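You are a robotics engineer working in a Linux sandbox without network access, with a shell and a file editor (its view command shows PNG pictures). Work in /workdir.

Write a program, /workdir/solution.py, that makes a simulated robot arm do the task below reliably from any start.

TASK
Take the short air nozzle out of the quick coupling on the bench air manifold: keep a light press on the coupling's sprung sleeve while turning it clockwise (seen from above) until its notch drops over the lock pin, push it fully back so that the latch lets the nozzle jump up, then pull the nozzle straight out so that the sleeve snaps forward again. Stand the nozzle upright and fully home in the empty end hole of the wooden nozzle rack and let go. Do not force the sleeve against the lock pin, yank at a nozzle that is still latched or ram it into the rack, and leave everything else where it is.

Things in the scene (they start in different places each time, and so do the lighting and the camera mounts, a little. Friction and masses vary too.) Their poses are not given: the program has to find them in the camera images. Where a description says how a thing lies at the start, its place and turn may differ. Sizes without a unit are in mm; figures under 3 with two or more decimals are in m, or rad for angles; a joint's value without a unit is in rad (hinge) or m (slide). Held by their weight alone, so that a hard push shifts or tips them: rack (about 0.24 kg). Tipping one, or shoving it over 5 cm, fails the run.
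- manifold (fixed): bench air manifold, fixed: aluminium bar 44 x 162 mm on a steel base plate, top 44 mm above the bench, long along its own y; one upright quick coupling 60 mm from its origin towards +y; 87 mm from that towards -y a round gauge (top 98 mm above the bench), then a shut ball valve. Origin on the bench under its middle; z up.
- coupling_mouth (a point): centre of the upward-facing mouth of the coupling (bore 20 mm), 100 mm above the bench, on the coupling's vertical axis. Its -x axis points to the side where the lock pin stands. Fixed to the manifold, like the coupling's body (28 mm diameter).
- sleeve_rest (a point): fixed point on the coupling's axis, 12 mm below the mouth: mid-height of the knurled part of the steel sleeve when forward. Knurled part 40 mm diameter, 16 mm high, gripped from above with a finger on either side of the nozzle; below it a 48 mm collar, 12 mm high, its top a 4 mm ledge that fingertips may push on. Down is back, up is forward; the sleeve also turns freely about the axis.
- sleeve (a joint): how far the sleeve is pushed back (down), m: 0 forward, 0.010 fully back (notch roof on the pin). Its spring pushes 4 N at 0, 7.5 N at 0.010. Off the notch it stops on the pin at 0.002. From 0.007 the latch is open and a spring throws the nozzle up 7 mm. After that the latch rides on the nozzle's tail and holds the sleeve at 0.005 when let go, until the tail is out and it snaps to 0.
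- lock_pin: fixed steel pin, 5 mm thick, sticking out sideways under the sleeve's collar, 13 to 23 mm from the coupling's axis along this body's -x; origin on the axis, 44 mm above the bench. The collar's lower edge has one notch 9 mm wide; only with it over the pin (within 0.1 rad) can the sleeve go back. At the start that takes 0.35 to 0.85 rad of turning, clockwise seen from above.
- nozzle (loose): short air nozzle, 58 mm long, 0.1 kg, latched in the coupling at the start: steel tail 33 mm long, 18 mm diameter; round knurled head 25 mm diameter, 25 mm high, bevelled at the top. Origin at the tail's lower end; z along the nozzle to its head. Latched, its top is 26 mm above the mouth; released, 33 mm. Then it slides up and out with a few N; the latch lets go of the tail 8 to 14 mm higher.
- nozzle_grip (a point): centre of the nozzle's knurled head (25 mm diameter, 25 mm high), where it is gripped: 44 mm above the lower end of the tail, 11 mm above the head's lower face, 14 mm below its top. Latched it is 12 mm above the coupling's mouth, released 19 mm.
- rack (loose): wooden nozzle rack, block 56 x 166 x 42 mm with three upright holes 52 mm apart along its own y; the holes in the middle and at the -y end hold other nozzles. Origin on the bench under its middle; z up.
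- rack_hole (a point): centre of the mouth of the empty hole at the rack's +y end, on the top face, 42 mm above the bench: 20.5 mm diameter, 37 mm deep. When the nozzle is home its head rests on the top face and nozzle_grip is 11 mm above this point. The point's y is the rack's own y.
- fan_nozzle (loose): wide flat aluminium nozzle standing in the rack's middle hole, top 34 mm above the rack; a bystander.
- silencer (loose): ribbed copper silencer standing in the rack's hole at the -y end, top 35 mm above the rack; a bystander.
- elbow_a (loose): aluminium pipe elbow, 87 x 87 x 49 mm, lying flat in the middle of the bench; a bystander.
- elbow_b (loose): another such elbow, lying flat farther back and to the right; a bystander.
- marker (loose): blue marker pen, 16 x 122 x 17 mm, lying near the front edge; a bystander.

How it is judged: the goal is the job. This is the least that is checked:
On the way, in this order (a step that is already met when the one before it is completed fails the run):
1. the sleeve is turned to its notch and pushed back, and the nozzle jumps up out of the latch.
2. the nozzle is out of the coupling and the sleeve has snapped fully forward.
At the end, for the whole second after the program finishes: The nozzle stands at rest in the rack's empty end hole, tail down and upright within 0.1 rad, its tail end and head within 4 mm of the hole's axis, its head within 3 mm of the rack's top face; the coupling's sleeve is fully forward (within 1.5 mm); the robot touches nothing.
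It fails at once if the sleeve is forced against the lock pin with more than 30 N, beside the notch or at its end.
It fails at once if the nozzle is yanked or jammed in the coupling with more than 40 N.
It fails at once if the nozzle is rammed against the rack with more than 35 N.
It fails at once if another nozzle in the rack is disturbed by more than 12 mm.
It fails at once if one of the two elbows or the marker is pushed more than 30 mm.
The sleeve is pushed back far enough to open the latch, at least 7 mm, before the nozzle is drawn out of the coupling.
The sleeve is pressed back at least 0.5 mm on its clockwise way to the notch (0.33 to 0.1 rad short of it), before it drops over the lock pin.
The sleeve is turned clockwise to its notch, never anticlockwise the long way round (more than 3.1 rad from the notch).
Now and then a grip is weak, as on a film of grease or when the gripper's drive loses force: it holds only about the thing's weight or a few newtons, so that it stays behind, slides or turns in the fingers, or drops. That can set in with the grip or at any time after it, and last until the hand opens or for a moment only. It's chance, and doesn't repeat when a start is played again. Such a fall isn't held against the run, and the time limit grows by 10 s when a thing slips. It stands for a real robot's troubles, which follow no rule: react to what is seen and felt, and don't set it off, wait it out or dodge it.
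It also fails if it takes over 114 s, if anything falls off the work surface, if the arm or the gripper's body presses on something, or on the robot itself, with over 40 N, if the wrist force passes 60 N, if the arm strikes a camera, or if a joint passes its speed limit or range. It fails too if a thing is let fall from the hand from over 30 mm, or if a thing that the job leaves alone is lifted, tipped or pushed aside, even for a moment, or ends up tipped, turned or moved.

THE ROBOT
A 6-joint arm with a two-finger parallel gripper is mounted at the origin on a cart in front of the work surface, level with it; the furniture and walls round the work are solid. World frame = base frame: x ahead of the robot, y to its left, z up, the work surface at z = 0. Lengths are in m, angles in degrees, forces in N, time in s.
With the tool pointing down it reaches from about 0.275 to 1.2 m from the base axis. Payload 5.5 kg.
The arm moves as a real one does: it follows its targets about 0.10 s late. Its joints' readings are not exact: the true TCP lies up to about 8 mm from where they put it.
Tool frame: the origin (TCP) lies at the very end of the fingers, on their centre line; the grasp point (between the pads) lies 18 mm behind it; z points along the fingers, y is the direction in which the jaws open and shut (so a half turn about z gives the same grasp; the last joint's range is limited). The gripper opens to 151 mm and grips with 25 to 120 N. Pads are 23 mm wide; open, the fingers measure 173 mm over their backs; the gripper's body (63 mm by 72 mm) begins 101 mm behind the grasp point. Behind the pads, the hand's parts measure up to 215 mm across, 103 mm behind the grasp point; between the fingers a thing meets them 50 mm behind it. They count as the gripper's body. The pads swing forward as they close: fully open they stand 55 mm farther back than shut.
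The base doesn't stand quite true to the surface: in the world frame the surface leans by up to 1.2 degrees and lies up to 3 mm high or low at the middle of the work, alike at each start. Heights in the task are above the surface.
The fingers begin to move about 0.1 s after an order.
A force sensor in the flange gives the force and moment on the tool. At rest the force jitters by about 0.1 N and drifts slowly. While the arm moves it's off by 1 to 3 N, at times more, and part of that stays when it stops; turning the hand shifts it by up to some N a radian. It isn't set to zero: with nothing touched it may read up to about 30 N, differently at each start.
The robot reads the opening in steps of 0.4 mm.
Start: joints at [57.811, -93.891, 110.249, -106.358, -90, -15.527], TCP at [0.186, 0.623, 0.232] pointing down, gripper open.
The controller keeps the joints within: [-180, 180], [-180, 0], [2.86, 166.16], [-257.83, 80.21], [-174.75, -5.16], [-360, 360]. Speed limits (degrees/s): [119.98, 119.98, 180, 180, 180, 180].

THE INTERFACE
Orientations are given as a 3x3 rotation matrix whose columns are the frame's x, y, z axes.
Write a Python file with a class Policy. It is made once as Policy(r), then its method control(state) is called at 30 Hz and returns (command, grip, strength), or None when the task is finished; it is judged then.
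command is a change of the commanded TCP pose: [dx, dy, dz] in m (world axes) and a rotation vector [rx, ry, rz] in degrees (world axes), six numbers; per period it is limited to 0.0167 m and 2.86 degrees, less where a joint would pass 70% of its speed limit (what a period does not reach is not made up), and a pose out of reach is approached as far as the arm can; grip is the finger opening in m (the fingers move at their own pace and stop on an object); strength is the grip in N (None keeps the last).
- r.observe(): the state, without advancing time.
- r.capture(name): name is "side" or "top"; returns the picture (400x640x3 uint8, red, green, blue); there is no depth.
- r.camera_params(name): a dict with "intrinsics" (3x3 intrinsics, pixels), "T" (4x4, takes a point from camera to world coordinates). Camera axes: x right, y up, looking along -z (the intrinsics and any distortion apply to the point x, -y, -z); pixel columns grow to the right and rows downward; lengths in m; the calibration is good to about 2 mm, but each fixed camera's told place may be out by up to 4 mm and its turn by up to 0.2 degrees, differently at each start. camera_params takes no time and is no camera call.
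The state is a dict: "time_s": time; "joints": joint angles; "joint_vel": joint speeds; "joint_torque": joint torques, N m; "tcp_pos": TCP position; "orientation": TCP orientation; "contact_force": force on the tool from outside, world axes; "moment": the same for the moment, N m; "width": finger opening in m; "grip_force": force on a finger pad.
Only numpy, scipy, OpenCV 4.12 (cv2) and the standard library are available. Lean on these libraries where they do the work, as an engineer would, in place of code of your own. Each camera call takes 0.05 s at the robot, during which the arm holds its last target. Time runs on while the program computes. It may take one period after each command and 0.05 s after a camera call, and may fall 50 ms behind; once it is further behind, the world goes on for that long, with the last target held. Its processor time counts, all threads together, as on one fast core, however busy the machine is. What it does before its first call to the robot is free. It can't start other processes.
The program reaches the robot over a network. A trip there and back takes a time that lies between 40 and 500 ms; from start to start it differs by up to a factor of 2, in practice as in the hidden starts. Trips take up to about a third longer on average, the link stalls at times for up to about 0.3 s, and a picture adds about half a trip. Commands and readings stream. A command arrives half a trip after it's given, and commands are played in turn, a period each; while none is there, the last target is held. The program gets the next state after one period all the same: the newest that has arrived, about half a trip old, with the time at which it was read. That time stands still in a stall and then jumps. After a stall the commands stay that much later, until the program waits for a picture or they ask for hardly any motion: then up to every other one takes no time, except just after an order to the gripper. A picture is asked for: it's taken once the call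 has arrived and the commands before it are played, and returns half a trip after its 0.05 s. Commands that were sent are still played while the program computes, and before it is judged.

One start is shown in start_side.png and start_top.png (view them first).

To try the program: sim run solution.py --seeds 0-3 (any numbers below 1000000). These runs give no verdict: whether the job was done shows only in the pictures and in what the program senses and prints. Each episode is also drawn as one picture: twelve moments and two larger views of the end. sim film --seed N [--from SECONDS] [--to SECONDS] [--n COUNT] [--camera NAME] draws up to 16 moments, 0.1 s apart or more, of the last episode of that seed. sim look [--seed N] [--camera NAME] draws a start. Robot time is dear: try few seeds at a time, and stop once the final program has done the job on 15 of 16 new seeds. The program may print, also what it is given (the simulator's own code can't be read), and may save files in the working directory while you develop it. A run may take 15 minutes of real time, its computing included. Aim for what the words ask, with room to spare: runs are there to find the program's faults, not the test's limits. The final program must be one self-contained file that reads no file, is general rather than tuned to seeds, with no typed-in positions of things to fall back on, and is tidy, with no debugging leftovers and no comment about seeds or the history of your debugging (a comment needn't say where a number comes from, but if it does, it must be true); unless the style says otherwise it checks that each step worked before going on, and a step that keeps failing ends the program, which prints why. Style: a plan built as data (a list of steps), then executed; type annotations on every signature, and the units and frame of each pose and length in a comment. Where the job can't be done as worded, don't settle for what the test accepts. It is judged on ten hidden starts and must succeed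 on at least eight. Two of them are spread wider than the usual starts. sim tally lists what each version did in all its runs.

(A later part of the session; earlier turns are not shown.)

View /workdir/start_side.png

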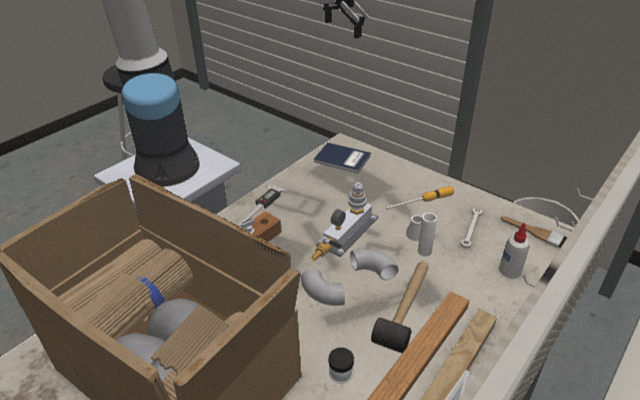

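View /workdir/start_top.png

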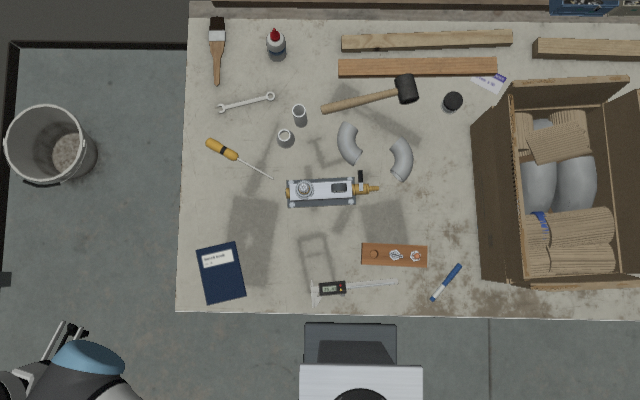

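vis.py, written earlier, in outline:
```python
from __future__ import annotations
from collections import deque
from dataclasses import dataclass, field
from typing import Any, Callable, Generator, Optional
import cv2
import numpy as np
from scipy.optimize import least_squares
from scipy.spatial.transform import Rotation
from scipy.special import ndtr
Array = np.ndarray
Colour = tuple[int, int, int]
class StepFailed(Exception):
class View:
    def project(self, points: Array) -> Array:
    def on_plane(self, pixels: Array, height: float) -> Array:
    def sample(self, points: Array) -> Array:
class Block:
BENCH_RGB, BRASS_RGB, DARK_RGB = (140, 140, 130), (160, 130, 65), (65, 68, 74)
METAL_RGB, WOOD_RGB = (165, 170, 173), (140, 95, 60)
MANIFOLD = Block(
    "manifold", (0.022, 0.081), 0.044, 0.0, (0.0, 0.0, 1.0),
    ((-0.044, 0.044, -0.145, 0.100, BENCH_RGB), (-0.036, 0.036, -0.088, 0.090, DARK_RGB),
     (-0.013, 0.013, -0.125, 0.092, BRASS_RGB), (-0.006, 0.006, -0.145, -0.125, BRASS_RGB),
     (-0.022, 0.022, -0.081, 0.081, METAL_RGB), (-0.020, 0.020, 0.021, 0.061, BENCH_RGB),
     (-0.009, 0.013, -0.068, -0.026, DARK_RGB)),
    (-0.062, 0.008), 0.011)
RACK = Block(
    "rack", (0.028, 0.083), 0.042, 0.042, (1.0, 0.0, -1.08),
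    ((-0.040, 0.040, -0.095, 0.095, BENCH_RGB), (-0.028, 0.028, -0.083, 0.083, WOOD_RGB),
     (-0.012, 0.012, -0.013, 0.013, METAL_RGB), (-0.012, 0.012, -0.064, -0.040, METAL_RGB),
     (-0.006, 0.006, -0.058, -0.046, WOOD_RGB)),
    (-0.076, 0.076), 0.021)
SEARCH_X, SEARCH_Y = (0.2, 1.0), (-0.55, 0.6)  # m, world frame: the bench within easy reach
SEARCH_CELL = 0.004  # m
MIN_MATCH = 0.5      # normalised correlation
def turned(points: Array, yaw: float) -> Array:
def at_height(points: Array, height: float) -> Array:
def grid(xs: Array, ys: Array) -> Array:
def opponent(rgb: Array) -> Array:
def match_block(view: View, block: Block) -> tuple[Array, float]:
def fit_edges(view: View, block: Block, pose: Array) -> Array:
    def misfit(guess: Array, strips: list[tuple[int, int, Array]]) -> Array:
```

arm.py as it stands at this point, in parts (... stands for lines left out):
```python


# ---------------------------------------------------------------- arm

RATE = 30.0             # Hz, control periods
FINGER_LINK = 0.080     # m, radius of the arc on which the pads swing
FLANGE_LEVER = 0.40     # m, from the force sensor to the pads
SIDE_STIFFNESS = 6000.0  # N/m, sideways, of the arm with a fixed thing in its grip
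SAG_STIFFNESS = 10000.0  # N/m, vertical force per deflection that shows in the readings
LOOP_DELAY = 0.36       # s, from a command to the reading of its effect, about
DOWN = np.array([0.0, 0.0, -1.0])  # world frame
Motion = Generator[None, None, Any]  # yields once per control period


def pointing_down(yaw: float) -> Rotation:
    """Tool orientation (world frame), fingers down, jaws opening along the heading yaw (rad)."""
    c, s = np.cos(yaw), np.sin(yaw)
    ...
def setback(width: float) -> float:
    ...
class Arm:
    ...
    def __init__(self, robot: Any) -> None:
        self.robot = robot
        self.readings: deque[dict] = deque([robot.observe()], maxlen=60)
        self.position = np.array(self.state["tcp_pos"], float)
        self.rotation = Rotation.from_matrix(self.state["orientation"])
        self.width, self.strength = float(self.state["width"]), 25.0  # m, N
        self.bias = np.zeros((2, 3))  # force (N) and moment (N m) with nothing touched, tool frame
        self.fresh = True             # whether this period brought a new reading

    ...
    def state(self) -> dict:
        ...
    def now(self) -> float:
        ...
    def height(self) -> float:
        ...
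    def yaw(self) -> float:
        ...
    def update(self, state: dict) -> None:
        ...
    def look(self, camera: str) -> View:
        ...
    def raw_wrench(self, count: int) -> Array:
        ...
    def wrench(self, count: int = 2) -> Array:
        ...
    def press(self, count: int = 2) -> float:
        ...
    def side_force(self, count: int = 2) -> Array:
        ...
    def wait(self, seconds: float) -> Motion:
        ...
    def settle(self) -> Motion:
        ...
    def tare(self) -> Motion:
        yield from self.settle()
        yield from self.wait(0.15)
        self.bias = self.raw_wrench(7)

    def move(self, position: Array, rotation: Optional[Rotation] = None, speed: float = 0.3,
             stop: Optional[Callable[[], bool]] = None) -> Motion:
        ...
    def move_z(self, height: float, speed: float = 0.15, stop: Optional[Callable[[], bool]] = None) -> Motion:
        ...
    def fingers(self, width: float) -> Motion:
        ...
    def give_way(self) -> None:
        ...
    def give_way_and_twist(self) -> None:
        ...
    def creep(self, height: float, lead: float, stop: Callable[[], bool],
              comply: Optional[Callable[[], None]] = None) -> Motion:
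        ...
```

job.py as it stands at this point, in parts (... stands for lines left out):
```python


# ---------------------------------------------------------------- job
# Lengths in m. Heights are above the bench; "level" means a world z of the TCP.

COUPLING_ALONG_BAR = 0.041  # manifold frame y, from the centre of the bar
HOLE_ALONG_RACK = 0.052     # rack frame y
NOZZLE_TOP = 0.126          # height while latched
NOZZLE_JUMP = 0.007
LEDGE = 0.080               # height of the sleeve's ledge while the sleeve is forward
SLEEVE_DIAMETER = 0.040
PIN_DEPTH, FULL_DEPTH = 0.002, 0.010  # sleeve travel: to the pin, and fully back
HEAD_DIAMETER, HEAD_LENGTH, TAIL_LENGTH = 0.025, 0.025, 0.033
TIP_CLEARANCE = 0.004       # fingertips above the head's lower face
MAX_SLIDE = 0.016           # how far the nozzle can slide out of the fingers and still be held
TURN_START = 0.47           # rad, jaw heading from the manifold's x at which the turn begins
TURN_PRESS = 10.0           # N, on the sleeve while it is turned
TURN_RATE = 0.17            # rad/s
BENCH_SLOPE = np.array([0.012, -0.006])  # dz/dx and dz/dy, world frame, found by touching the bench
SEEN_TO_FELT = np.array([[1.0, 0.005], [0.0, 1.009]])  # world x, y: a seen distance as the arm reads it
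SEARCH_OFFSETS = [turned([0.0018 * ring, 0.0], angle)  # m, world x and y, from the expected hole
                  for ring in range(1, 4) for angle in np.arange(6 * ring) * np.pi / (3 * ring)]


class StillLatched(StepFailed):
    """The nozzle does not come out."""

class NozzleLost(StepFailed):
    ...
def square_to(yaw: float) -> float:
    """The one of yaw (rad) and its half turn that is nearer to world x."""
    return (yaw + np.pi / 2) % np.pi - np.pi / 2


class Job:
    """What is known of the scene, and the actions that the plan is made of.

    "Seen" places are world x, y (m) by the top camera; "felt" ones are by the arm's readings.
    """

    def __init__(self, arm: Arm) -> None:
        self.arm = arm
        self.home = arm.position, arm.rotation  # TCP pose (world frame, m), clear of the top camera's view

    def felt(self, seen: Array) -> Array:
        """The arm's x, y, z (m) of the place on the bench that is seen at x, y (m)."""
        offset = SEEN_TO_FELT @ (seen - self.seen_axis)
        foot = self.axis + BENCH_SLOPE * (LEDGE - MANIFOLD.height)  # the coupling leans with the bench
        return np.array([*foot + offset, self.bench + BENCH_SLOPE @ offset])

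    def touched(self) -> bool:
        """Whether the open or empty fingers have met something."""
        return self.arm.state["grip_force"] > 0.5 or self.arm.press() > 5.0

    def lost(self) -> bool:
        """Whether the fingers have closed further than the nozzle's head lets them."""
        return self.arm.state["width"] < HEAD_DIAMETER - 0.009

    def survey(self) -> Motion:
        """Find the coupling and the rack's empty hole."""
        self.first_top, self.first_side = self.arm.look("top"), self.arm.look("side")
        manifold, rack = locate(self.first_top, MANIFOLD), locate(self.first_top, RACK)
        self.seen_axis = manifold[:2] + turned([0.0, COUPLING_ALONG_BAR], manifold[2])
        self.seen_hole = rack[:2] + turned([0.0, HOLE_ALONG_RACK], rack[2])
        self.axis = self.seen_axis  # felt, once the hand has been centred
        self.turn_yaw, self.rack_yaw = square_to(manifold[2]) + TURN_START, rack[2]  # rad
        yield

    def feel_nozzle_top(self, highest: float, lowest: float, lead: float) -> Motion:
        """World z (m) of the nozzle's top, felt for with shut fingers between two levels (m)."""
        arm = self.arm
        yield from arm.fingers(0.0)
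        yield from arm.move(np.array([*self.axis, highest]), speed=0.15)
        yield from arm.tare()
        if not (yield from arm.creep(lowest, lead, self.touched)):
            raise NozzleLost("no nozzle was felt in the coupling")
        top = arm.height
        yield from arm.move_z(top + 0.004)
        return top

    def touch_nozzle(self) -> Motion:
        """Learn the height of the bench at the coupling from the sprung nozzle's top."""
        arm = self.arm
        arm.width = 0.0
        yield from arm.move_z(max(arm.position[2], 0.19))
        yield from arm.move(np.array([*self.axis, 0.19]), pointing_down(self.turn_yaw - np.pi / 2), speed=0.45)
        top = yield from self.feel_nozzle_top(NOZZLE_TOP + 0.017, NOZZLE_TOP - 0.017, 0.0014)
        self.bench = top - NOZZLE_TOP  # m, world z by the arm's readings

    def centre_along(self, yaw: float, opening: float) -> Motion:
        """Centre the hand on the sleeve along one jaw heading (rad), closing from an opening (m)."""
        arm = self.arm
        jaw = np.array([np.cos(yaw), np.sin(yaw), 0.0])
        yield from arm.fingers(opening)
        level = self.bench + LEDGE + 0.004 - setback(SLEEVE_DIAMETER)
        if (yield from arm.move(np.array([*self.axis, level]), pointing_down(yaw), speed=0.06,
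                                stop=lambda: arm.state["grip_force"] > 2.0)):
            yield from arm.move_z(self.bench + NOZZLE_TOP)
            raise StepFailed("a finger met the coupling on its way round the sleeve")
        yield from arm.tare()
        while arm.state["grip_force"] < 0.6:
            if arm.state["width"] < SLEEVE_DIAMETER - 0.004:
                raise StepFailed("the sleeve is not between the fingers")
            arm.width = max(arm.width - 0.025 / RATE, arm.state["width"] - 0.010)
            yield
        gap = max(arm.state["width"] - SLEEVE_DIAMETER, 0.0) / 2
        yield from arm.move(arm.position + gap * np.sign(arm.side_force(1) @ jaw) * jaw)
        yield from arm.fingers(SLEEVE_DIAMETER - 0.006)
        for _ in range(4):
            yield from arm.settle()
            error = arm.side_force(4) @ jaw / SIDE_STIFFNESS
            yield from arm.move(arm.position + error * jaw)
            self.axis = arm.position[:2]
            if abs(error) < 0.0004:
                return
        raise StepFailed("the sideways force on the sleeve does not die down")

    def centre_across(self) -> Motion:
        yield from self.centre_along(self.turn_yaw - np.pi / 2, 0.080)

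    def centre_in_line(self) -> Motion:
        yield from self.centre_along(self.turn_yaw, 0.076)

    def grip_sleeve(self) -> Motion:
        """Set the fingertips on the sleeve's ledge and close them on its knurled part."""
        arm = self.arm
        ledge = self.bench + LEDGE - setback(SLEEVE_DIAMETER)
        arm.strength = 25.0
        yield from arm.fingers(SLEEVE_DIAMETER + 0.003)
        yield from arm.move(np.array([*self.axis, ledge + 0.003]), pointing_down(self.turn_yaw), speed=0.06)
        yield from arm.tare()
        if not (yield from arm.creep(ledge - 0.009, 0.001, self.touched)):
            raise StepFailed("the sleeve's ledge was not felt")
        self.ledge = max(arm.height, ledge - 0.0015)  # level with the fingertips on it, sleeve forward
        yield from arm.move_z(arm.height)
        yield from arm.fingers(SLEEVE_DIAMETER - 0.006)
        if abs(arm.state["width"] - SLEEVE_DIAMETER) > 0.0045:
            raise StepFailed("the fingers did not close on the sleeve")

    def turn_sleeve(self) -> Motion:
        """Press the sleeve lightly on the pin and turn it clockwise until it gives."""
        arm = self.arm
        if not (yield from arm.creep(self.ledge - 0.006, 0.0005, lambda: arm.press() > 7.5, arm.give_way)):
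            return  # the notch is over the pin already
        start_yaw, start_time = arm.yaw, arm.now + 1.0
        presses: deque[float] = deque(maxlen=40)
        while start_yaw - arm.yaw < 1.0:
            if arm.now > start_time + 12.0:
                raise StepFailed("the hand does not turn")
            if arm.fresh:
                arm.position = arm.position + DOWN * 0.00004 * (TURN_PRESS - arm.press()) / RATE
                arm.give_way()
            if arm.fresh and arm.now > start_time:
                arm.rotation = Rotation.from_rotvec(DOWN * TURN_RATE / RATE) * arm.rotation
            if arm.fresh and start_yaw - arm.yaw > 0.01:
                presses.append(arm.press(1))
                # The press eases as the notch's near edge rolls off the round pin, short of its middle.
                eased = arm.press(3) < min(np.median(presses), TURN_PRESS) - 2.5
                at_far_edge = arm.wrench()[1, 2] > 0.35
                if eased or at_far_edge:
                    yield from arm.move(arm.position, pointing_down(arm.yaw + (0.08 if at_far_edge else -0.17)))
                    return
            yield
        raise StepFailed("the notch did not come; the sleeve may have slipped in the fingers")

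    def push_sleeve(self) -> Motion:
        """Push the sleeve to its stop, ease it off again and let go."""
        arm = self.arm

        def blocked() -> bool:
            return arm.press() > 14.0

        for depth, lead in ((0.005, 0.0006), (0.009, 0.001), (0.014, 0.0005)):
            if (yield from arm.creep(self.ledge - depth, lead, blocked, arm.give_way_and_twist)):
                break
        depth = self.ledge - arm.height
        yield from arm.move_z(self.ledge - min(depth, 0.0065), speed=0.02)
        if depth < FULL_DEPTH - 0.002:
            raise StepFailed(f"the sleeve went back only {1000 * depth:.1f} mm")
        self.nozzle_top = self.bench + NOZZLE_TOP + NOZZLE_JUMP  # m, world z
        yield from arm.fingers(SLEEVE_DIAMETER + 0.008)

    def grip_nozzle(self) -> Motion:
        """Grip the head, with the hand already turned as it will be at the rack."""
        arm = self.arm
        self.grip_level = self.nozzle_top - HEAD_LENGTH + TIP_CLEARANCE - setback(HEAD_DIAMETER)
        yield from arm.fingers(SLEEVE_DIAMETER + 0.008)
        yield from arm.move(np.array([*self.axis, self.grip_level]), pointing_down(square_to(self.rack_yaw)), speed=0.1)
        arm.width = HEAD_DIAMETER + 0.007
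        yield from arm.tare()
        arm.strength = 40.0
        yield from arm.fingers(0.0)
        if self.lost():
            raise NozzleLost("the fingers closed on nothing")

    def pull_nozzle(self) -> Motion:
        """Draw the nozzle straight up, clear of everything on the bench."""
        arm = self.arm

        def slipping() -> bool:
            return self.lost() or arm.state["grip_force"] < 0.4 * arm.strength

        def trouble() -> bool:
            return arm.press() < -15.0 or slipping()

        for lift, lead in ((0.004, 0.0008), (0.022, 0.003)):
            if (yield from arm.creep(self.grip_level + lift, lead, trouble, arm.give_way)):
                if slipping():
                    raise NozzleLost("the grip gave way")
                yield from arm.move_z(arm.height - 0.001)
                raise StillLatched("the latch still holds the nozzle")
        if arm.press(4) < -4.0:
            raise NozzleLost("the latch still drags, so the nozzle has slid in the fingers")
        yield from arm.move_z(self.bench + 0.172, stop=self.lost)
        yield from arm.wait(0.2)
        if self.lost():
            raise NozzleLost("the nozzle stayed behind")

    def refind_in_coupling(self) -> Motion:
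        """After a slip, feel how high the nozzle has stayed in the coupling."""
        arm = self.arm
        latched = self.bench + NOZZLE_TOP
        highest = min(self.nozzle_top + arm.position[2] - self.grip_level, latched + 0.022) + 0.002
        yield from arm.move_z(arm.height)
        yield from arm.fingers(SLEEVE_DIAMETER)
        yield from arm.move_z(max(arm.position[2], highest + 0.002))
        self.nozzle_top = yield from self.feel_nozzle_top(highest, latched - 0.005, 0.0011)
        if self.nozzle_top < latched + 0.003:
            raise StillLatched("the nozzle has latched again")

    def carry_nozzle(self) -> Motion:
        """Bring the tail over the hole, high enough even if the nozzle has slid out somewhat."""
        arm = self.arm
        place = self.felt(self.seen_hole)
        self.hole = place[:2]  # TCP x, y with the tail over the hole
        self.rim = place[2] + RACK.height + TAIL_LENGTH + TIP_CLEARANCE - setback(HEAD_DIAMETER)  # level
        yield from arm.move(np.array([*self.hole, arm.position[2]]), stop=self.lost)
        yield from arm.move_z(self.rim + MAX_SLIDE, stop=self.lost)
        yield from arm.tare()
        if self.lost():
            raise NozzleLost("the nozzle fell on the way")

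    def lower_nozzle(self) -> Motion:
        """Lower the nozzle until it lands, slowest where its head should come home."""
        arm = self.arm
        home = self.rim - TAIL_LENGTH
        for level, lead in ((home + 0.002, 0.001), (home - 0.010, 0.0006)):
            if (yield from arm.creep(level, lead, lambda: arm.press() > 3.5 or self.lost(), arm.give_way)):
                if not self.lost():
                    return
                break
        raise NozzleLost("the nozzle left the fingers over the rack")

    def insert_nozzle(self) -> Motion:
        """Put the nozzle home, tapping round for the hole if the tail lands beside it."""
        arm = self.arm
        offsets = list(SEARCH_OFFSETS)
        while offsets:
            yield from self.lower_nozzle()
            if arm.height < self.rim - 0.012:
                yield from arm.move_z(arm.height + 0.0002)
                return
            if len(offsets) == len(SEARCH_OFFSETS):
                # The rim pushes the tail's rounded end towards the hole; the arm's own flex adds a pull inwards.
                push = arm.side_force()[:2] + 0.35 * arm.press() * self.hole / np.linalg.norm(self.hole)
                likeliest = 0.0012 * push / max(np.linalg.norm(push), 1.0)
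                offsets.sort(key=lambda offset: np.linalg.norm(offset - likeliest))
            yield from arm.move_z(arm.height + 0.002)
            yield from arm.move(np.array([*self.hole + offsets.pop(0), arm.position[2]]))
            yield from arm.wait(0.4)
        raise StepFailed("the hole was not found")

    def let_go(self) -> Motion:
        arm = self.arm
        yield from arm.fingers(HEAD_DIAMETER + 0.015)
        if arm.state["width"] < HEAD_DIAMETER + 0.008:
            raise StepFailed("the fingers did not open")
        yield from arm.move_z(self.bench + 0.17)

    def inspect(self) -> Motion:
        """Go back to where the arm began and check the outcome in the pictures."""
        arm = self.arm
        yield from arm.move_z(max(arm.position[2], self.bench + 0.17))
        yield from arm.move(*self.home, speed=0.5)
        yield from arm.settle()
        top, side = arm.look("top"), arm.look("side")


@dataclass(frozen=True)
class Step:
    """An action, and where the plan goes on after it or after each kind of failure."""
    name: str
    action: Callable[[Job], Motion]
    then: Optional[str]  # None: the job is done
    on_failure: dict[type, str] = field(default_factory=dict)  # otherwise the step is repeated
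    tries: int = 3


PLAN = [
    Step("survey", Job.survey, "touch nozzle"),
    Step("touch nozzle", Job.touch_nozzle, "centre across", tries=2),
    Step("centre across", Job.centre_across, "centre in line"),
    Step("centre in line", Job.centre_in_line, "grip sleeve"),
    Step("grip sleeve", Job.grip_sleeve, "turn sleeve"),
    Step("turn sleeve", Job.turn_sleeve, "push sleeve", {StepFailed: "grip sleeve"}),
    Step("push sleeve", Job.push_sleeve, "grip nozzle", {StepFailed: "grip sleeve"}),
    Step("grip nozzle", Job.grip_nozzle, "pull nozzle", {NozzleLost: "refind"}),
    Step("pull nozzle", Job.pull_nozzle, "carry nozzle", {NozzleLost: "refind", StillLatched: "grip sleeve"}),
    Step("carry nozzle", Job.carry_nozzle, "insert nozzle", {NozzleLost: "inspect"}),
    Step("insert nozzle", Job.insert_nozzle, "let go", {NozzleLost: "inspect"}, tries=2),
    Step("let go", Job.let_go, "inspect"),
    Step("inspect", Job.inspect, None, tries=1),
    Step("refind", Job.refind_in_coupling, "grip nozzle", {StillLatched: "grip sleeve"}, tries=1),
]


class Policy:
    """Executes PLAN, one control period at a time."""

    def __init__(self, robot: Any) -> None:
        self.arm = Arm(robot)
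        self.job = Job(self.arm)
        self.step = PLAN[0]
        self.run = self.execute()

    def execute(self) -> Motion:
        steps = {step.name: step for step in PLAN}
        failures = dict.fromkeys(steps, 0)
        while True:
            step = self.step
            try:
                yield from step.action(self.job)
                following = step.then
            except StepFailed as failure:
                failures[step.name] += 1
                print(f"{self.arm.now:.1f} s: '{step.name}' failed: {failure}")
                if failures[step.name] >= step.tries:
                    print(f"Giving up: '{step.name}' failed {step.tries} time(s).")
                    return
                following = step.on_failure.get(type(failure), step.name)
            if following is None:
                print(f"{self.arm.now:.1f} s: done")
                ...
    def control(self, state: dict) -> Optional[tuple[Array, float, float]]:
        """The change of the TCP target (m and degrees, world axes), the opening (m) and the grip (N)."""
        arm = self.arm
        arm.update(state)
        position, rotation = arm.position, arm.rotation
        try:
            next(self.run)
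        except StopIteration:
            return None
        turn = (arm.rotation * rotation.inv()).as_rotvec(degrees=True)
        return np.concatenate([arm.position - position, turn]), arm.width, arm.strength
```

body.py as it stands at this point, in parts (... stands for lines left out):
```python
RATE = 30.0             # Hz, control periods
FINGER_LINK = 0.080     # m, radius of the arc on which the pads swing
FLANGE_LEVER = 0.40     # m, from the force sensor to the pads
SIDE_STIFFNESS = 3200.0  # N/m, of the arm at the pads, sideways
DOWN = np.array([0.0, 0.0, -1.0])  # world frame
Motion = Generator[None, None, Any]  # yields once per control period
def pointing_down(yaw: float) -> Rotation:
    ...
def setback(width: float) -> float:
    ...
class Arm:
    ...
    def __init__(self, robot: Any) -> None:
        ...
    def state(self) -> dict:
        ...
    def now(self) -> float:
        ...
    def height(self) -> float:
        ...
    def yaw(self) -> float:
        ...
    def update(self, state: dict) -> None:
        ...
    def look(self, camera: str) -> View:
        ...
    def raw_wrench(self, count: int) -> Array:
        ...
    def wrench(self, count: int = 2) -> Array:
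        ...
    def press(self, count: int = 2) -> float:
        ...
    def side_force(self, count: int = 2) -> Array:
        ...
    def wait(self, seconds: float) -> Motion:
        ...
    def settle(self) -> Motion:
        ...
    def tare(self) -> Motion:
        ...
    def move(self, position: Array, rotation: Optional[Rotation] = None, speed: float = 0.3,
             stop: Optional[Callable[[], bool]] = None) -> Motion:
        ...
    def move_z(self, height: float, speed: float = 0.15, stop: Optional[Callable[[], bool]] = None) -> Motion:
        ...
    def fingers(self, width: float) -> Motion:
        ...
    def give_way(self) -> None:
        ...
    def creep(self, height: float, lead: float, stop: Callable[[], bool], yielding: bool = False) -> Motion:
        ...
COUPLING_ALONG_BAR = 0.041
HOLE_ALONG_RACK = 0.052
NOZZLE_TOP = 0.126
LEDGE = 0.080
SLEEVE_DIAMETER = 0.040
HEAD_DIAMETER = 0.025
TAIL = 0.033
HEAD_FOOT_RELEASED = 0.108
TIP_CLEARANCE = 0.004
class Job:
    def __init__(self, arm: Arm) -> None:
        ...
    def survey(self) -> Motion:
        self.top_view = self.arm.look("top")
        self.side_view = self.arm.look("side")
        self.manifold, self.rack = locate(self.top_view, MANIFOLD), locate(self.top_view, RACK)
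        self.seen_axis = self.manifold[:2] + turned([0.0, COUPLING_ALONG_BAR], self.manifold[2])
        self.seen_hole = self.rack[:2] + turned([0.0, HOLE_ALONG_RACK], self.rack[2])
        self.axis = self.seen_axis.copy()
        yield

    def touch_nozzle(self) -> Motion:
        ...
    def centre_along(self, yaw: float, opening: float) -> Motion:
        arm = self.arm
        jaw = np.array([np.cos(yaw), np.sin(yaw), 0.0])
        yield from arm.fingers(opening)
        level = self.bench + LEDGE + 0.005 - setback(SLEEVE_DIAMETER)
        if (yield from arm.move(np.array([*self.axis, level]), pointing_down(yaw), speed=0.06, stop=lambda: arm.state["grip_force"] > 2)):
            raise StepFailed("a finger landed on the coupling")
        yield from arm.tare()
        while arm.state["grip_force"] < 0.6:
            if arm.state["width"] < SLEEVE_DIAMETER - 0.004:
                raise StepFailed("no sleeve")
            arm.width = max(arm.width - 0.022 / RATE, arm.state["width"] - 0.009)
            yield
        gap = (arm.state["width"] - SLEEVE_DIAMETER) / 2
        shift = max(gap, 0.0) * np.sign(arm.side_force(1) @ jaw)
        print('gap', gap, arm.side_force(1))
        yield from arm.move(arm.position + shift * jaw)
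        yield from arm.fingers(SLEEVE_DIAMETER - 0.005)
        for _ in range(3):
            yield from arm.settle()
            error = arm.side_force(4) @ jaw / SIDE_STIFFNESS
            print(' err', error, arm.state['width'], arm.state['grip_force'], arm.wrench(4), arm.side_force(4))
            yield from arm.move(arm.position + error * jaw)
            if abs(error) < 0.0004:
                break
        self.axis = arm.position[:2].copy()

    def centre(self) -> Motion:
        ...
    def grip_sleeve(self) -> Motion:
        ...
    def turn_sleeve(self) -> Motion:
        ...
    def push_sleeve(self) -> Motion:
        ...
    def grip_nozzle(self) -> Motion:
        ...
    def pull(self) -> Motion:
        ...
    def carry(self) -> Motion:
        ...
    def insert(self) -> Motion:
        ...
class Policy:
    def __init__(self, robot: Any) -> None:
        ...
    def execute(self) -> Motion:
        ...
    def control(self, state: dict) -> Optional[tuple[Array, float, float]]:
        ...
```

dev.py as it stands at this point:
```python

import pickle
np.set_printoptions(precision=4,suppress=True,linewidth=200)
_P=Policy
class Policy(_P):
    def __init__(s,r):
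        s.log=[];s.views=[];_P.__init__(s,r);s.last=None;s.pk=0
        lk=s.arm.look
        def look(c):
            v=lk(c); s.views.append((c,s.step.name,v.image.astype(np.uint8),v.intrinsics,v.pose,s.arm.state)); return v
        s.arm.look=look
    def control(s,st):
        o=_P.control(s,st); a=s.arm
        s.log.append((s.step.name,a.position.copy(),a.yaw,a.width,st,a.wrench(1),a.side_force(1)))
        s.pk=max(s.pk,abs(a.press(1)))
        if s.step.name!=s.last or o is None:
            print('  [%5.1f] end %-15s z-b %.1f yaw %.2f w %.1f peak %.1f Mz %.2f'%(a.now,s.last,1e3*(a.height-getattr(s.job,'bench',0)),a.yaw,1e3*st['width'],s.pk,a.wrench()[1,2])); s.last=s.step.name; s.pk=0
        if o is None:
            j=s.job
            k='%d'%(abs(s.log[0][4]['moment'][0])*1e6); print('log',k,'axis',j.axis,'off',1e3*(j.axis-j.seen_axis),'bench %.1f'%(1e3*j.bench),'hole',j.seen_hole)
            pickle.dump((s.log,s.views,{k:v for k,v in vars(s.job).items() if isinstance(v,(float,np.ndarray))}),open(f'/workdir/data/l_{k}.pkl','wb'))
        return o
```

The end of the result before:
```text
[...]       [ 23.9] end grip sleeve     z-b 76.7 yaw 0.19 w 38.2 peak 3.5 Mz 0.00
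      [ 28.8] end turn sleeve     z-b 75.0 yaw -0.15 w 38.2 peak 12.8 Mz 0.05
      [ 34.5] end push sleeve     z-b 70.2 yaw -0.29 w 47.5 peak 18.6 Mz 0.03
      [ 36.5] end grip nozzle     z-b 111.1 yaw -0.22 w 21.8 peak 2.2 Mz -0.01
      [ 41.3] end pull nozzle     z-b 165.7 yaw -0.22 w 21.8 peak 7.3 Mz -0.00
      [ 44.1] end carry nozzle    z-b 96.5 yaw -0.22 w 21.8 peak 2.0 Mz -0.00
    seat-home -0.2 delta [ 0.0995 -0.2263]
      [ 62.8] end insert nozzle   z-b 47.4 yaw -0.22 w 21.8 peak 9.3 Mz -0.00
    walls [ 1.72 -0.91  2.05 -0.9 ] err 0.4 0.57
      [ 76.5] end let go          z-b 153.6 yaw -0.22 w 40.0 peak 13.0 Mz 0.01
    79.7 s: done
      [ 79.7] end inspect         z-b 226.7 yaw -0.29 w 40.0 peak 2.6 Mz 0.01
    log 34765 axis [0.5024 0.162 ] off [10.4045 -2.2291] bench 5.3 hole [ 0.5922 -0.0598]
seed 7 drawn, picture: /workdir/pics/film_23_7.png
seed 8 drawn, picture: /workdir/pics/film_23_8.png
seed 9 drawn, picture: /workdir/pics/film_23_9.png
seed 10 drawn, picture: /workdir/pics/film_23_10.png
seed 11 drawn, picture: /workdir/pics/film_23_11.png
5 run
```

```bash
cd /workdir; python3 - <<'E'
import numpy as np
# total residual in the uncalibrated frame
old=[(-.034,.261,2.12,2.36),(-.052,.247,1.74,2.61),(.104,-.285,-.48,-1.85),(-.113,-.284,-.14,-3.15),(.075,-.238,-1.36,-2.36)]
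old=[(x,y,ex-.43,ey+.22) for x,y,ex,ey in old]
new=[(.1056,.2741,1.55,.46),(-.07,.2214,1.4,1.84),(.146,-.1769,.46,.01),(.1038,.138,.07,.16),(.0566,-.2812,.7,.19),(.0995,-.2263,.4,.57)]
new=[(x,y,ex+5*y,ey+9*y) for x,y,ex,ey in new]
d=np.array(old+new);A=np.c_[d[:,1],np.ones(len(d))]
for k in(2,3):
  c=np.linalg.lstsq(A,d[:,k],rcond=None)[0];print(c,(d[:,k]-A@c).round(2))
E
python3 - <<'E'
def rep(s,a,b):
    assert s.count(a)==1,a
    return s.replace(a,b)
import os;os.chdir('/workdir')
v=open('vis.py').read()
v+='''

def disc_colour(view: View, centre: Array, height: float, inner: float, outer: float) -> Array:
    """RGB colours in a level ring (radii in m) about a world x, y (m) at world z = height (m)."""
    span = np.linspace(-outer, outer, 21)
    offsets = grid(span, span)
    radii = np.linalg.norm(offsets, axis=-1)
    return view.sample(at_height(centre + offsets, height))[(inner <= radii) & (radii <= outer)]


def stands_in_hole(before: View, after: View, hole: Array) -> bool:
    """Whether metal now shows over the hole (world x, y, m), with nothing lying on the wood round it."""
    head = disc_colour(after, hole, RACK.height + 0.02, 0.0, 0.007)
    wood, wood_now = (disc_colour(view, hole, RACK.height, 0.019, 0.025) for view in (before, after))
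    warmth = np.median(wood @ RACK.channel)
    covered = (wood - wood_now) @ RACK.channel > 0.5 * warmth
    return bool(np.median(head @ RACK.channel) < 0.4 * warmth and covered.mean() < 0.08)


def sleeve_drop(before: View, after: View, axis: Array, bench: float) -> float:
    """How much lower (m) the sleeve on an axis (world x, y, m) shows in a later side view."""
    across = turned(before.pose[:2, 3] - axis, np.pi / 2)
    across, heights = across / np.linalg.norm(across), np.arange(0.055, 0.082, 0.001)
    sides, heights = np.moveaxis(grid(np.arange(-0.022, 0.0225, 0.001), heights), -1, 0)
    points = np.concatenate([axis + sides[..., None] * across, bench + heights[..., None]], -1)
    drops = np.arange(-0.002, 0.008, 0.0005)
    errors = [np.abs(after.sample(points - [0.0, 0.0, drop]) - before.sample(points)).mean() for drop in drops]
    return float(drops[np.argmin(errors)])


def fallen_nozzle(before: View, after: View, axis: Array) -> Optional[tuple[Array, Array]]:
    """Centre of a lying nozzle's head (world x, y, m) and the unit vector from its tail to its head.

    None if nothing new shows away from the coupling's axis (world x, y, m).
    """
    cell, radius = 0.001, 0.0125  # m
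    cells = grid(np.arange(*SEARCH_X, cell), np.arange(*SEARCH_Y, cell))
    points = at_height(cells, radius)
    change = np.linalg.norm(after.sample(points) - before.sample(points), axis=-1)
    mouth = after.on_plane(after.project(np.array([*axis, 0.105])), radius)[:2]
    change[np.linalg.norm(cells - mouth, axis=-1) < 0.025] = 0.0
    changed = cv2.morphologyEx((change > 14.0).astype(np.uint8), cv2.MORPH_CLOSE, np.ones((5, 5)))
    changed = cv2.morphologyEx(changed, cv2.MORPH_OPEN, np.ones((8, 8)))
    count, labels, stats, _ = cv2.connectedComponentsWithStats(changed)
    if count < 2 or stats[1:, cv2.CC_STAT_AREA].max() * cell ** 2 < 0.0003:
        return None
    blob = labels == 1 + stats[1:, cv2.CC_STAT_AREA].argmax()
    middle = cells[blob].mean(0)
    spreads, directions = np.linalg.eigh(np.cov(cells[blob].T))
    if not 0.045 < np.sqrt(12 * spreads[1]) < 0.075:
        raise StepFailed("the nozzle is not lying flat where the fingers can take it")
    near = np.linalg.norm(cells - middle, axis=-1) < 0.05

    def misfit(pose: Array) -> Array:
        along, aside = turned(cells[near] - pose[:2], -pose[2]).T
        half_width = 0.0105 + 0.0035 * ndtr((along + radius) / cell)
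        inside = np.minimum(half_width - np.abs(aside), np.minimum(0.014 - along, along + 0.047))
        return ndtr(inside / cell) - blob[near]

    fits = [least_squares(misfit, [*middle + 0.014 * way, np.arctan2(way[1], way[0])], x_scale=[0.001, 0.001, 0.03])
            for way in (directions[:, 1], -directions[:, 1])]
    pose = min(fits, key=lambda fit: fit.cost).x
    return pose[:2], turned([1.0, 0.0], pose[2])
'''
open('vis.py','w').write(v)

a=open('arm.py').read()
a=rep(a,'''        self.width, self.strength =''','''        self.sent = self.position, self.rotation  # the pose that the commands so far add up to
        self.width, self.strength =''')
a=rep(a,'''    def look(''','''    def command(self) -> Array:
        """The change (m and degrees, world axes) that takes the controller towards the target."""
        shift = self.position - self.sent[0]
        turn = (self.rotation * self.sent[1].inv()).as_rotvec(degrees=True)
        share = 1.0 / max(1.0, np.linalg.norm(shift) / MAX_SHIFT, np.linalg.norm(turn) / MAX_TURN)
        self.sent = self.sent[0] + share * shift, Rotation.from_rotvec(share * turn, degrees=True) * self.sent[1]
        return share * np.concatenate([shift, turn])

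    def look(''')
a=rep(a,'''        yield from self.settle()
        yield from self.wait(0.15)
''','''        """With nothing touched: make up any motion that the controller left out, and zero the sensor."""
        yield from self.settle()
        if np.linalg.norm(self.state["tcp_pos"] - self.position) > 0.002:
            yield from self.settle()
            self.sent = np.array(self.state["tcp_pos"]), Rotation.from_matrix(self.state["orientation"])
            yield from self.settle()
        yield from self.wait(0.15)
''')
a=rep(a,"FINGER_LINK = 0.080","MAX_SHIFT, MAX_TURN = 0.0166, 2.85  # m and degrees, per period\nFINGER_LINK = 0.080")
a=rep(a,"DOWN = np.array([0.0, 0.0, -1.0])  # world frame","UP, DOWN = np.array([0.0, 0.0, 1.0]), np.array([0.0, 0.0, -1.0])  # world frame")
open('arm.py','w').write(a)

s=open('job.py').read()
s=rep(s,'''        arm = self.arm
        arm.update(state)
        position, rotation = arm.position, arm.rotation
''','''        self.arm.update(state)
''')
s=rep(s,'''        turn = (arm.rotation * rotation.inv()).as_rotvec(degrees=True)
        return np.concatenate([arm.position - position, turn]), arm.width, arm.strength''','''        return self.arm.command(), self.arm.width, self.arm.strength''')
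s=rep(s,'''NOZZLE_TOP = 0.126          # height while latched
NOZZLE_JUMP = 0.007
''','''NOZZLE_TOP = 0.127          # height while latched and held up against the latch by its spring
RELEASED_TOP = 0.133        # height of the nozzle's top after its jump
''')
s=rep(s,"self.bench + NOZZLE_TOP + NOZZLE_JUMP","self.bench + RELEASED_TOP")
s=rep(s,"ledge - 0.0015)","ledge - 0.0005)")
s=rep(s,"LEDGE + 0.004 - setback","LEDGE + 0.005 - setback")
s=rep(s,"if self.nozzle_top < latched + 0.003","if self.nozzle_top < latched + 0.002")
s=rep(s,'''SEEN_TO_FELT = np.array([[1.0, 0.005], [0.0, 1.009]])  # world x, y: a seen distance as the arm reads it
''','''# A seen offset (x, y, 1) from the coupling as the arm reads it; fitted to where the hole's walls were felt.
SEEN_TO_FELT = np.array([[1.0, 0.005, 0.0005], [0.0, 1.009, 0.0003]])
PICK_LEAN = 0.65            # rad, of the hand towards the head when it picks up a lying nozzle
''')
s=rep(s,"SEEN_TO_FELT @ (seen - self.seen_axis)","SEEN_TO_FELT @ [*seen - self.seen_axis, 1.0]")
s=rep(s,'''        if self.lost():
            raise NozzleLost("the fingers closed on nothing")
''','''        if self.lost():
            raise NozzleLost("the fingers closed on nothing")
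        self.upright = arm.rotation  # tool orientation that holds the nozzle upright over the rack
        self.tail = DOWN * (TAIL_LENGTH + TIP_CLEARANCE - setback(HEAD_DIAMETER))  # its tail's end from the TCP then
        self.comply: Optional[Callable[[], None]] = arm.give_way
''')
s=rep(s,s[s.index('        place = self.felt(self.seen_hole)'):s.index('        yield from arm.move_z(self.rim + MAX_SLIDE')],'''        place = self.felt(self.seen_hole) + RACK.height * UP - self.tail  # TCP with the tail's end in the hole's mouth
        self.hole, self.rim = place[:2], place[2]
        yield from arm.move(np.array([*self.hole, arm.position[2]]), self.upright, stop=self.lost)
''')
s=rep(s,"or self.lost(), arm.give_way)","or self.lost(), self.comply)")
s=rep(s,'''        yield from arm.move_z(max(arm.position[2], self.bench + 0.17))
        yield from arm.move(*self.home, speed=0.5)
        yield from arm.settle()
        top, side = arm.look("top"), arm.look("side")
''','''        yield from arm.move_z(max(arm.position[2], self.bench + 0.17))
        yield from arm.move(*self.home, speed=0.45)
        yield from arm.settle()
        self.last_top = arm.look("top")
        self.rack = fit_edges(self.last_top, RACK, self.rack)
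        self.seen_hole = self.rack[:2] + turned([0.0, HOLE_ALONG_RACK], self.rack[2])
        if not stands_in_hole(self.first_top, self.last_top, self.seen_hole):
            raise NozzleLost("the nozzle is not standing in the rack's hole")

    def check_sleeve(self) -> Motion:
        """Check in the side picture that the sleeve is as far forward as at the start."""
        yield from self.arm.wait(0.3)
        drop = sleeve_drop(self.first_side, self.arm.look("side"), self.seen_axis, self.bench)
        if drop > 0.002:
            raise StepFailed(f"the sleeve is still {1000 * drop:.0f} mm back")

    def find_nozzle(self) -> Motion:
        """Look for the nozzle on the bench; failing that, go back over the coupling."""
        arm = self.arm
        self.fallen = fallen_nozzle(self.first_top, self.last_top, self.seen_axis)
        if self.fallen is None:
            yield from arm.move(np.array([*self.axis, 0.19]), pointing_down(square_to(self.rack[2])), speed=0.45)
            raise NozzleLost("the nozzle is not on the bench")

    def pick_up(self) -> Motion:
        """Take a lying nozzle by its head, leaning so that it can then be held upright over the rack."""
        arm = self.arm
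        head = self.felt(self.fallen[0]) + HEAD_DIAMETER / 2 * UP
        along = np.array([*self.fallen[1], 0.0])  # world frame, from tail to head
        over_rack = np.array([*turned([0.0, 1.0], self.rack[2]), 0.0])  # world frame, away from the other nozzles
        jaw = np.cross(UP, along)
        level_hand = pointing_down(np.arctan2(jaw[1], jaw[0]))
        leaning = Rotation.from_rotvec(PICK_LEAN * jaw) * level_hand
        grasp = head - 0.002 * along - 0.003 * UP + setback(HEAD_DIAMETER) * leaning.as_matrix()[:, 2]
        stand_up = Rotation.align_vectors([UP, over_rack], [along, UP])[0]

        def bumped() -> bool:
            return self.touched() or np.linalg.norm(arm.wrench()[0]) > 6.0

        arm.width = HEAD_DIAMETER + 0.015
        yield from arm.move(np.array([*grasp[:2], 0.19]), level_hand, speed=0.45)
        yield from arm.move(np.array([*grasp[:2], 0.15]), leaning)
        yield from arm.tare()
        if ((yield from arm.move_z(grasp[2] + 0.02, speed=0.05, stop=bumped))
                or (yield from arm.creep(grasp[2], 0.003, bumped))):
            yield from arm.move_z(0.17)
            raise StepFailed("something is in the way of the fallen nozzle")
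        yield from arm.settle()
        yield from arm.fingers(0.0)
        yield from arm.move_z(0.19, stop=self.lost)
        if self.lost():
            yield from arm.fingers(HEAD_DIAMETER + 0.015)
            raise NozzleLost("the nozzle was not picked up")
        self.upright = stand_up * leaning
        self.tail = stand_up.apply(head - (HEAD_LENGTH / 2 + TAIL_LENGTH) * along - grasp)
        self.comply = None  # the moment tells the sideways force only while the fingers point down
        yield from arm.move(arm.position, level_hand)
        jaw = self.upright.as_matrix()[:, 1]
        yield from arm.move(arm.position, pointing_down(np.arctan2(jaw[1], jaw[0])))
''')
s=rep(s,"manifold, rack = locate(self.first_top, MANIFOLD), locate(self.first_top, RACK)","manifold, self.rack = locate(self.first_top, MANIFOLD), locate(self.first_top, RACK)")
s=rep(s,"self.seen_hole = rack[:2] + turned([0.0, HOLE_ALONG_RACK], rack[2])","self.seen_hole = self.rack[:2] + turned([0.0, HOLE_ALONG_RACK], self.rack[2])")
s=rep(s,"self.turn_yaw, self.rack_yaw = square_to(manifold[2]) + TURN_START, rack[2]  # rad","self.turn_yaw = square_to(manifold[2]) + TURN_START  # rad")
s=rep(s,"square_to(self.rack_yaw)","square_to(self.rack[2])")
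s=rep(s,'''    Step("inspect", Job.inspect, None, tries=1),
''','''    Step("inspect", Job.inspect, "check sleeve", {NozzleLost: "find nozzle"}),
    Step("check sleeve", Job.check_sleeve, None, tries=2),
    # Reached only after a slip.
    Step("find nozzle", Job.find_nozzle, "pick up", {NozzleLost: "refind", StepFailed: "inspect"}, tries=2),
    Step("pick up", Job.pick_up, "carry nozzle", {NozzleLost: "inspect", StepFailed: "inspect"}, tries=2),
''')
s=rep(s,'{StillLatched: "grip sleeve"}, tries=1)','{StillLatched: "grip sleeve", NozzleLost: "inspect"}, tries=2)')
open('job.py','w').write(s)
E
cat > drop.py <<'E'

_P2=Policy
class Policy(_P2):
    n=0
    def control(s,st):
        o=_P2.control(s,st)
        if o is not None and s.step.name=='carry nozzle' and s.n<10:
            j=s.job; f=np.linalg.norm(s.arm.position[:2]-j.axis)/np.linalg.norm(j.hole-j.axis)
            if f>FRAC: s.n+=1; return o[0],.027,o[2]
        return o
E
cat > chk.py <<'E'
from vis import *
import pickle,sys
o=[]
for k in sys.argv[1:]:
  L,V,J=pickle.load(open(f'data/l_{k}.pkl','rb'))
  W=[(v[0],View(v[2].astype(np.float32),v[3],v[4])) for v in V]
  T=[w for n,w in W if n=='top'];S=[w for n,w in W if n=='side']
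  print(k,[stands_in_hole(T[0],t,J['seen_hole']) for t in T],[sleeve_drop(S[0],s,J['seen_axis'],J['bench']) for s in S],[fallen_nozzle(T[0],t,J['seen_axis']) for t in T[:-1]])
E
python3 chk.py 718 80818 48753 40408 295549 34765
(cat vis.py arm.py job.py dev.py drop.py; echo FRAC=0.45) > t.py; sim run t.py --seeds 3,7
```

```text
[5.67679734 0.54925558] [-0.34 -0.64  0.16  0.49 -0.99  0.82  0.7   0.03 -0.57  0.34  0.  ]
[9.88593481 0.44918078] [-0.45 -0.06  0.74 -0.57 -0.24 -0.23  1.19 -0.28 -0.41 -0.01  0.32]
718 [False, True] [0.0, 0.0] [None]
80818 [False, True] [0.0, 0.0] [None]
48753 [False, True] [0.0, 0.0] [None]
40408 [False, True] [0.0, 0.0] [None]
295549 [False, True] [0.0, 0.0] [None]
34765 [False, True] [0.0, 0.0] [None]
seed 3: stopped at 124.01 s: out of time (124.01 s, 1.48 s of it while the program computed)
  peaks (forces smoothed over 0.04 s; joint_speed as a share of its limit): {'wrist_N': 20.08, 'joint_speed': 0.57}
  printed:
      [  0.0] end None            z-b 232.0 yaw -0.29 w 150.7 peak 0.7 Mz -0.01
      [  1.9] end survey          z-b 232.0 yaw -0.29 w 150.7 peak 0.8 Mz -0.01
      [ 10.4] end touch nozzle    z-b 126.7 yaw -1.05 w 0.0 peak 3.7 Mz 0.00
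      [ 17.2] end centre across   z-b 82.5 yaw -1.05 w 38.2 peak 4.8 Mz -0.00
      [ 24.4] end centre in line  z-b 82.7 yaw 0.52 w 38.2 peak 5.1 Mz 0.01
      [ 28.1] end grip sleeve     z-b 77.5 yaw 0.52 w 38.2 peak 3.7 Mz 0.01
      [ 34.4] end turn sleeve     z-b 76.0 yaw -0.03 w 38.2 peak 13.1 Mz 0.02
      [ 40.8] end push sleeve     z-b 70.9 yaw -0.17 w 47.8 peak 20.1 Mz -0.00
      [ 43.0] end grip nozzle     z-b 111.1 yaw -0.20 w 22.1 peak 4.4 Mz -0.00
    43.2 s: 'pull nozzle' failed: the grip gave way
      [ 43.2] end pull nozzle     z-b 111.1 yaw -0.20 w 24.3 peak 2.6 Mz -0.01
      [ 47.5] end refind          z-b 132.5 yaw -0.20 w -0.0 peak 4.5 Mz -0.00
      [ 50.0] end grip nozzle     z-b 110.8 yaw -0.20 w 22.1 peak 7.0 Mz -0.01
      [ 55.2] end pull nozzle     z-b 156.5 yaw -0.20 w 21.8 peak 8.9 Mz 0.00
    57.5 s: 'carry nozzle' failed: the nozzle fell on the way
      [ 57.5] end carry nozzle    z-b 172.0 yaw -0.20 w 0.0 peak 2.3 Mz -0.01
    60.0 s: 'inspect' failed: the nozzle is not standing in the rack's hole
      [ 60.0] end inspect         z-b 227.4 yaw -0.29 w 0.0 peak 1.8 Mz -0.01
      [ 79.0] end pick up         z-b 185.3 yaw -0.09 w 21.1 peak 4.4 Mz -0.05
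      [ 81.7] end carry nozzle    z-b 100.5 yaw -0.20 w 21.1 peak 2.4 Mz -0.00
seed 7: stopped at 114.01 s: out of time (114.01 s, 1.78 s of it while the program computed)
  peaks (forces smoothed over 0.04 s; joint_speed as a share of its limit): {'wrist_N': 19.4, 'joint_speed': 0.53}
  printed:
      [  0.0] end None            z-b 232.0 yaw -0.29 w 150.7 peak 0.4 Mz -0.00
      [  1.7] end survey          z-b 232.0 yaw -0.29 w 150.7 peak 0.4 Mz 0.00
      [  9.6] end touch nozzle    z-b 126.7 yaw -1.26 w 0.0 peak 4.1 Mz -0.00
      [ 15.8] end centre across   z-b 82.8 yaw -1.26 w 38.2 peak 5.1 Mz -0.02
      [ 21.9] end centre in line  z-b 82.7 yaw 0.31 w 37.8 peak 3.9 Mz 0.01
      [ 25.4] end grip sleeve     z-b 77.5 yaw 0.31 w 38.2 peak 4.0 Mz 0.01
      [ 29.4] end turn sleeve     z-b 75.9 yaw 0.12 w 38.2 peak 12.6 Mz 0.01
      [ 35.6] end push sleeve     z-b 71.0 yaw -0.03 w 47.8 peak 18.7 Mz -0.02
      [ 37.8] end grip nozzle     z-b 111.1 yaw 0.20 w 22.1 peak 2.1 Mz 0.00
      [ 42.7] end pull nozzle     z-b 164.1 yaw 0.20 w 21.8 peak 8.1 Mz -0.00
    45.2 s: 'carry nozzle' failed: the nozzle fell on the way
      [ 45.2] end carry nozzle    z-b 146.1 yaw 0.20 w -0.0 peak 2.6 Mz -0.01
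    47.7 s: 'inspect' failed: the nozzle is not standing in the rack's hole
    47.7 s: 'find nozzle' failed: the nozzle is not lying flat where the fingers can take it
    49.0 s: 'inspect' failed: the nozzle is not standing in the rack's hole
      [ 49.0] end inspect         z-b 226.9 yaw -0.29 w 0.0 peak 3.1 Mz -0.03
      [ 68.1] end pick up         z-b 184.7 yaw 0.30 w 21.4 peak 6.1 Mz 0.07
      [ 70.8] end carry nozzle    z-b 98.7 yaw 0.20 w 21.4 peak 5.8 Mz 0.01
seed 3 drawn, picture: /workdir/pics/film_25_3.png
seed 7 drawn, picture: /workdir/pics/film_25_7.png
2 run
```

View /workdir/pics/film_25_3.png

View /workdir/pics/film_25_7.png

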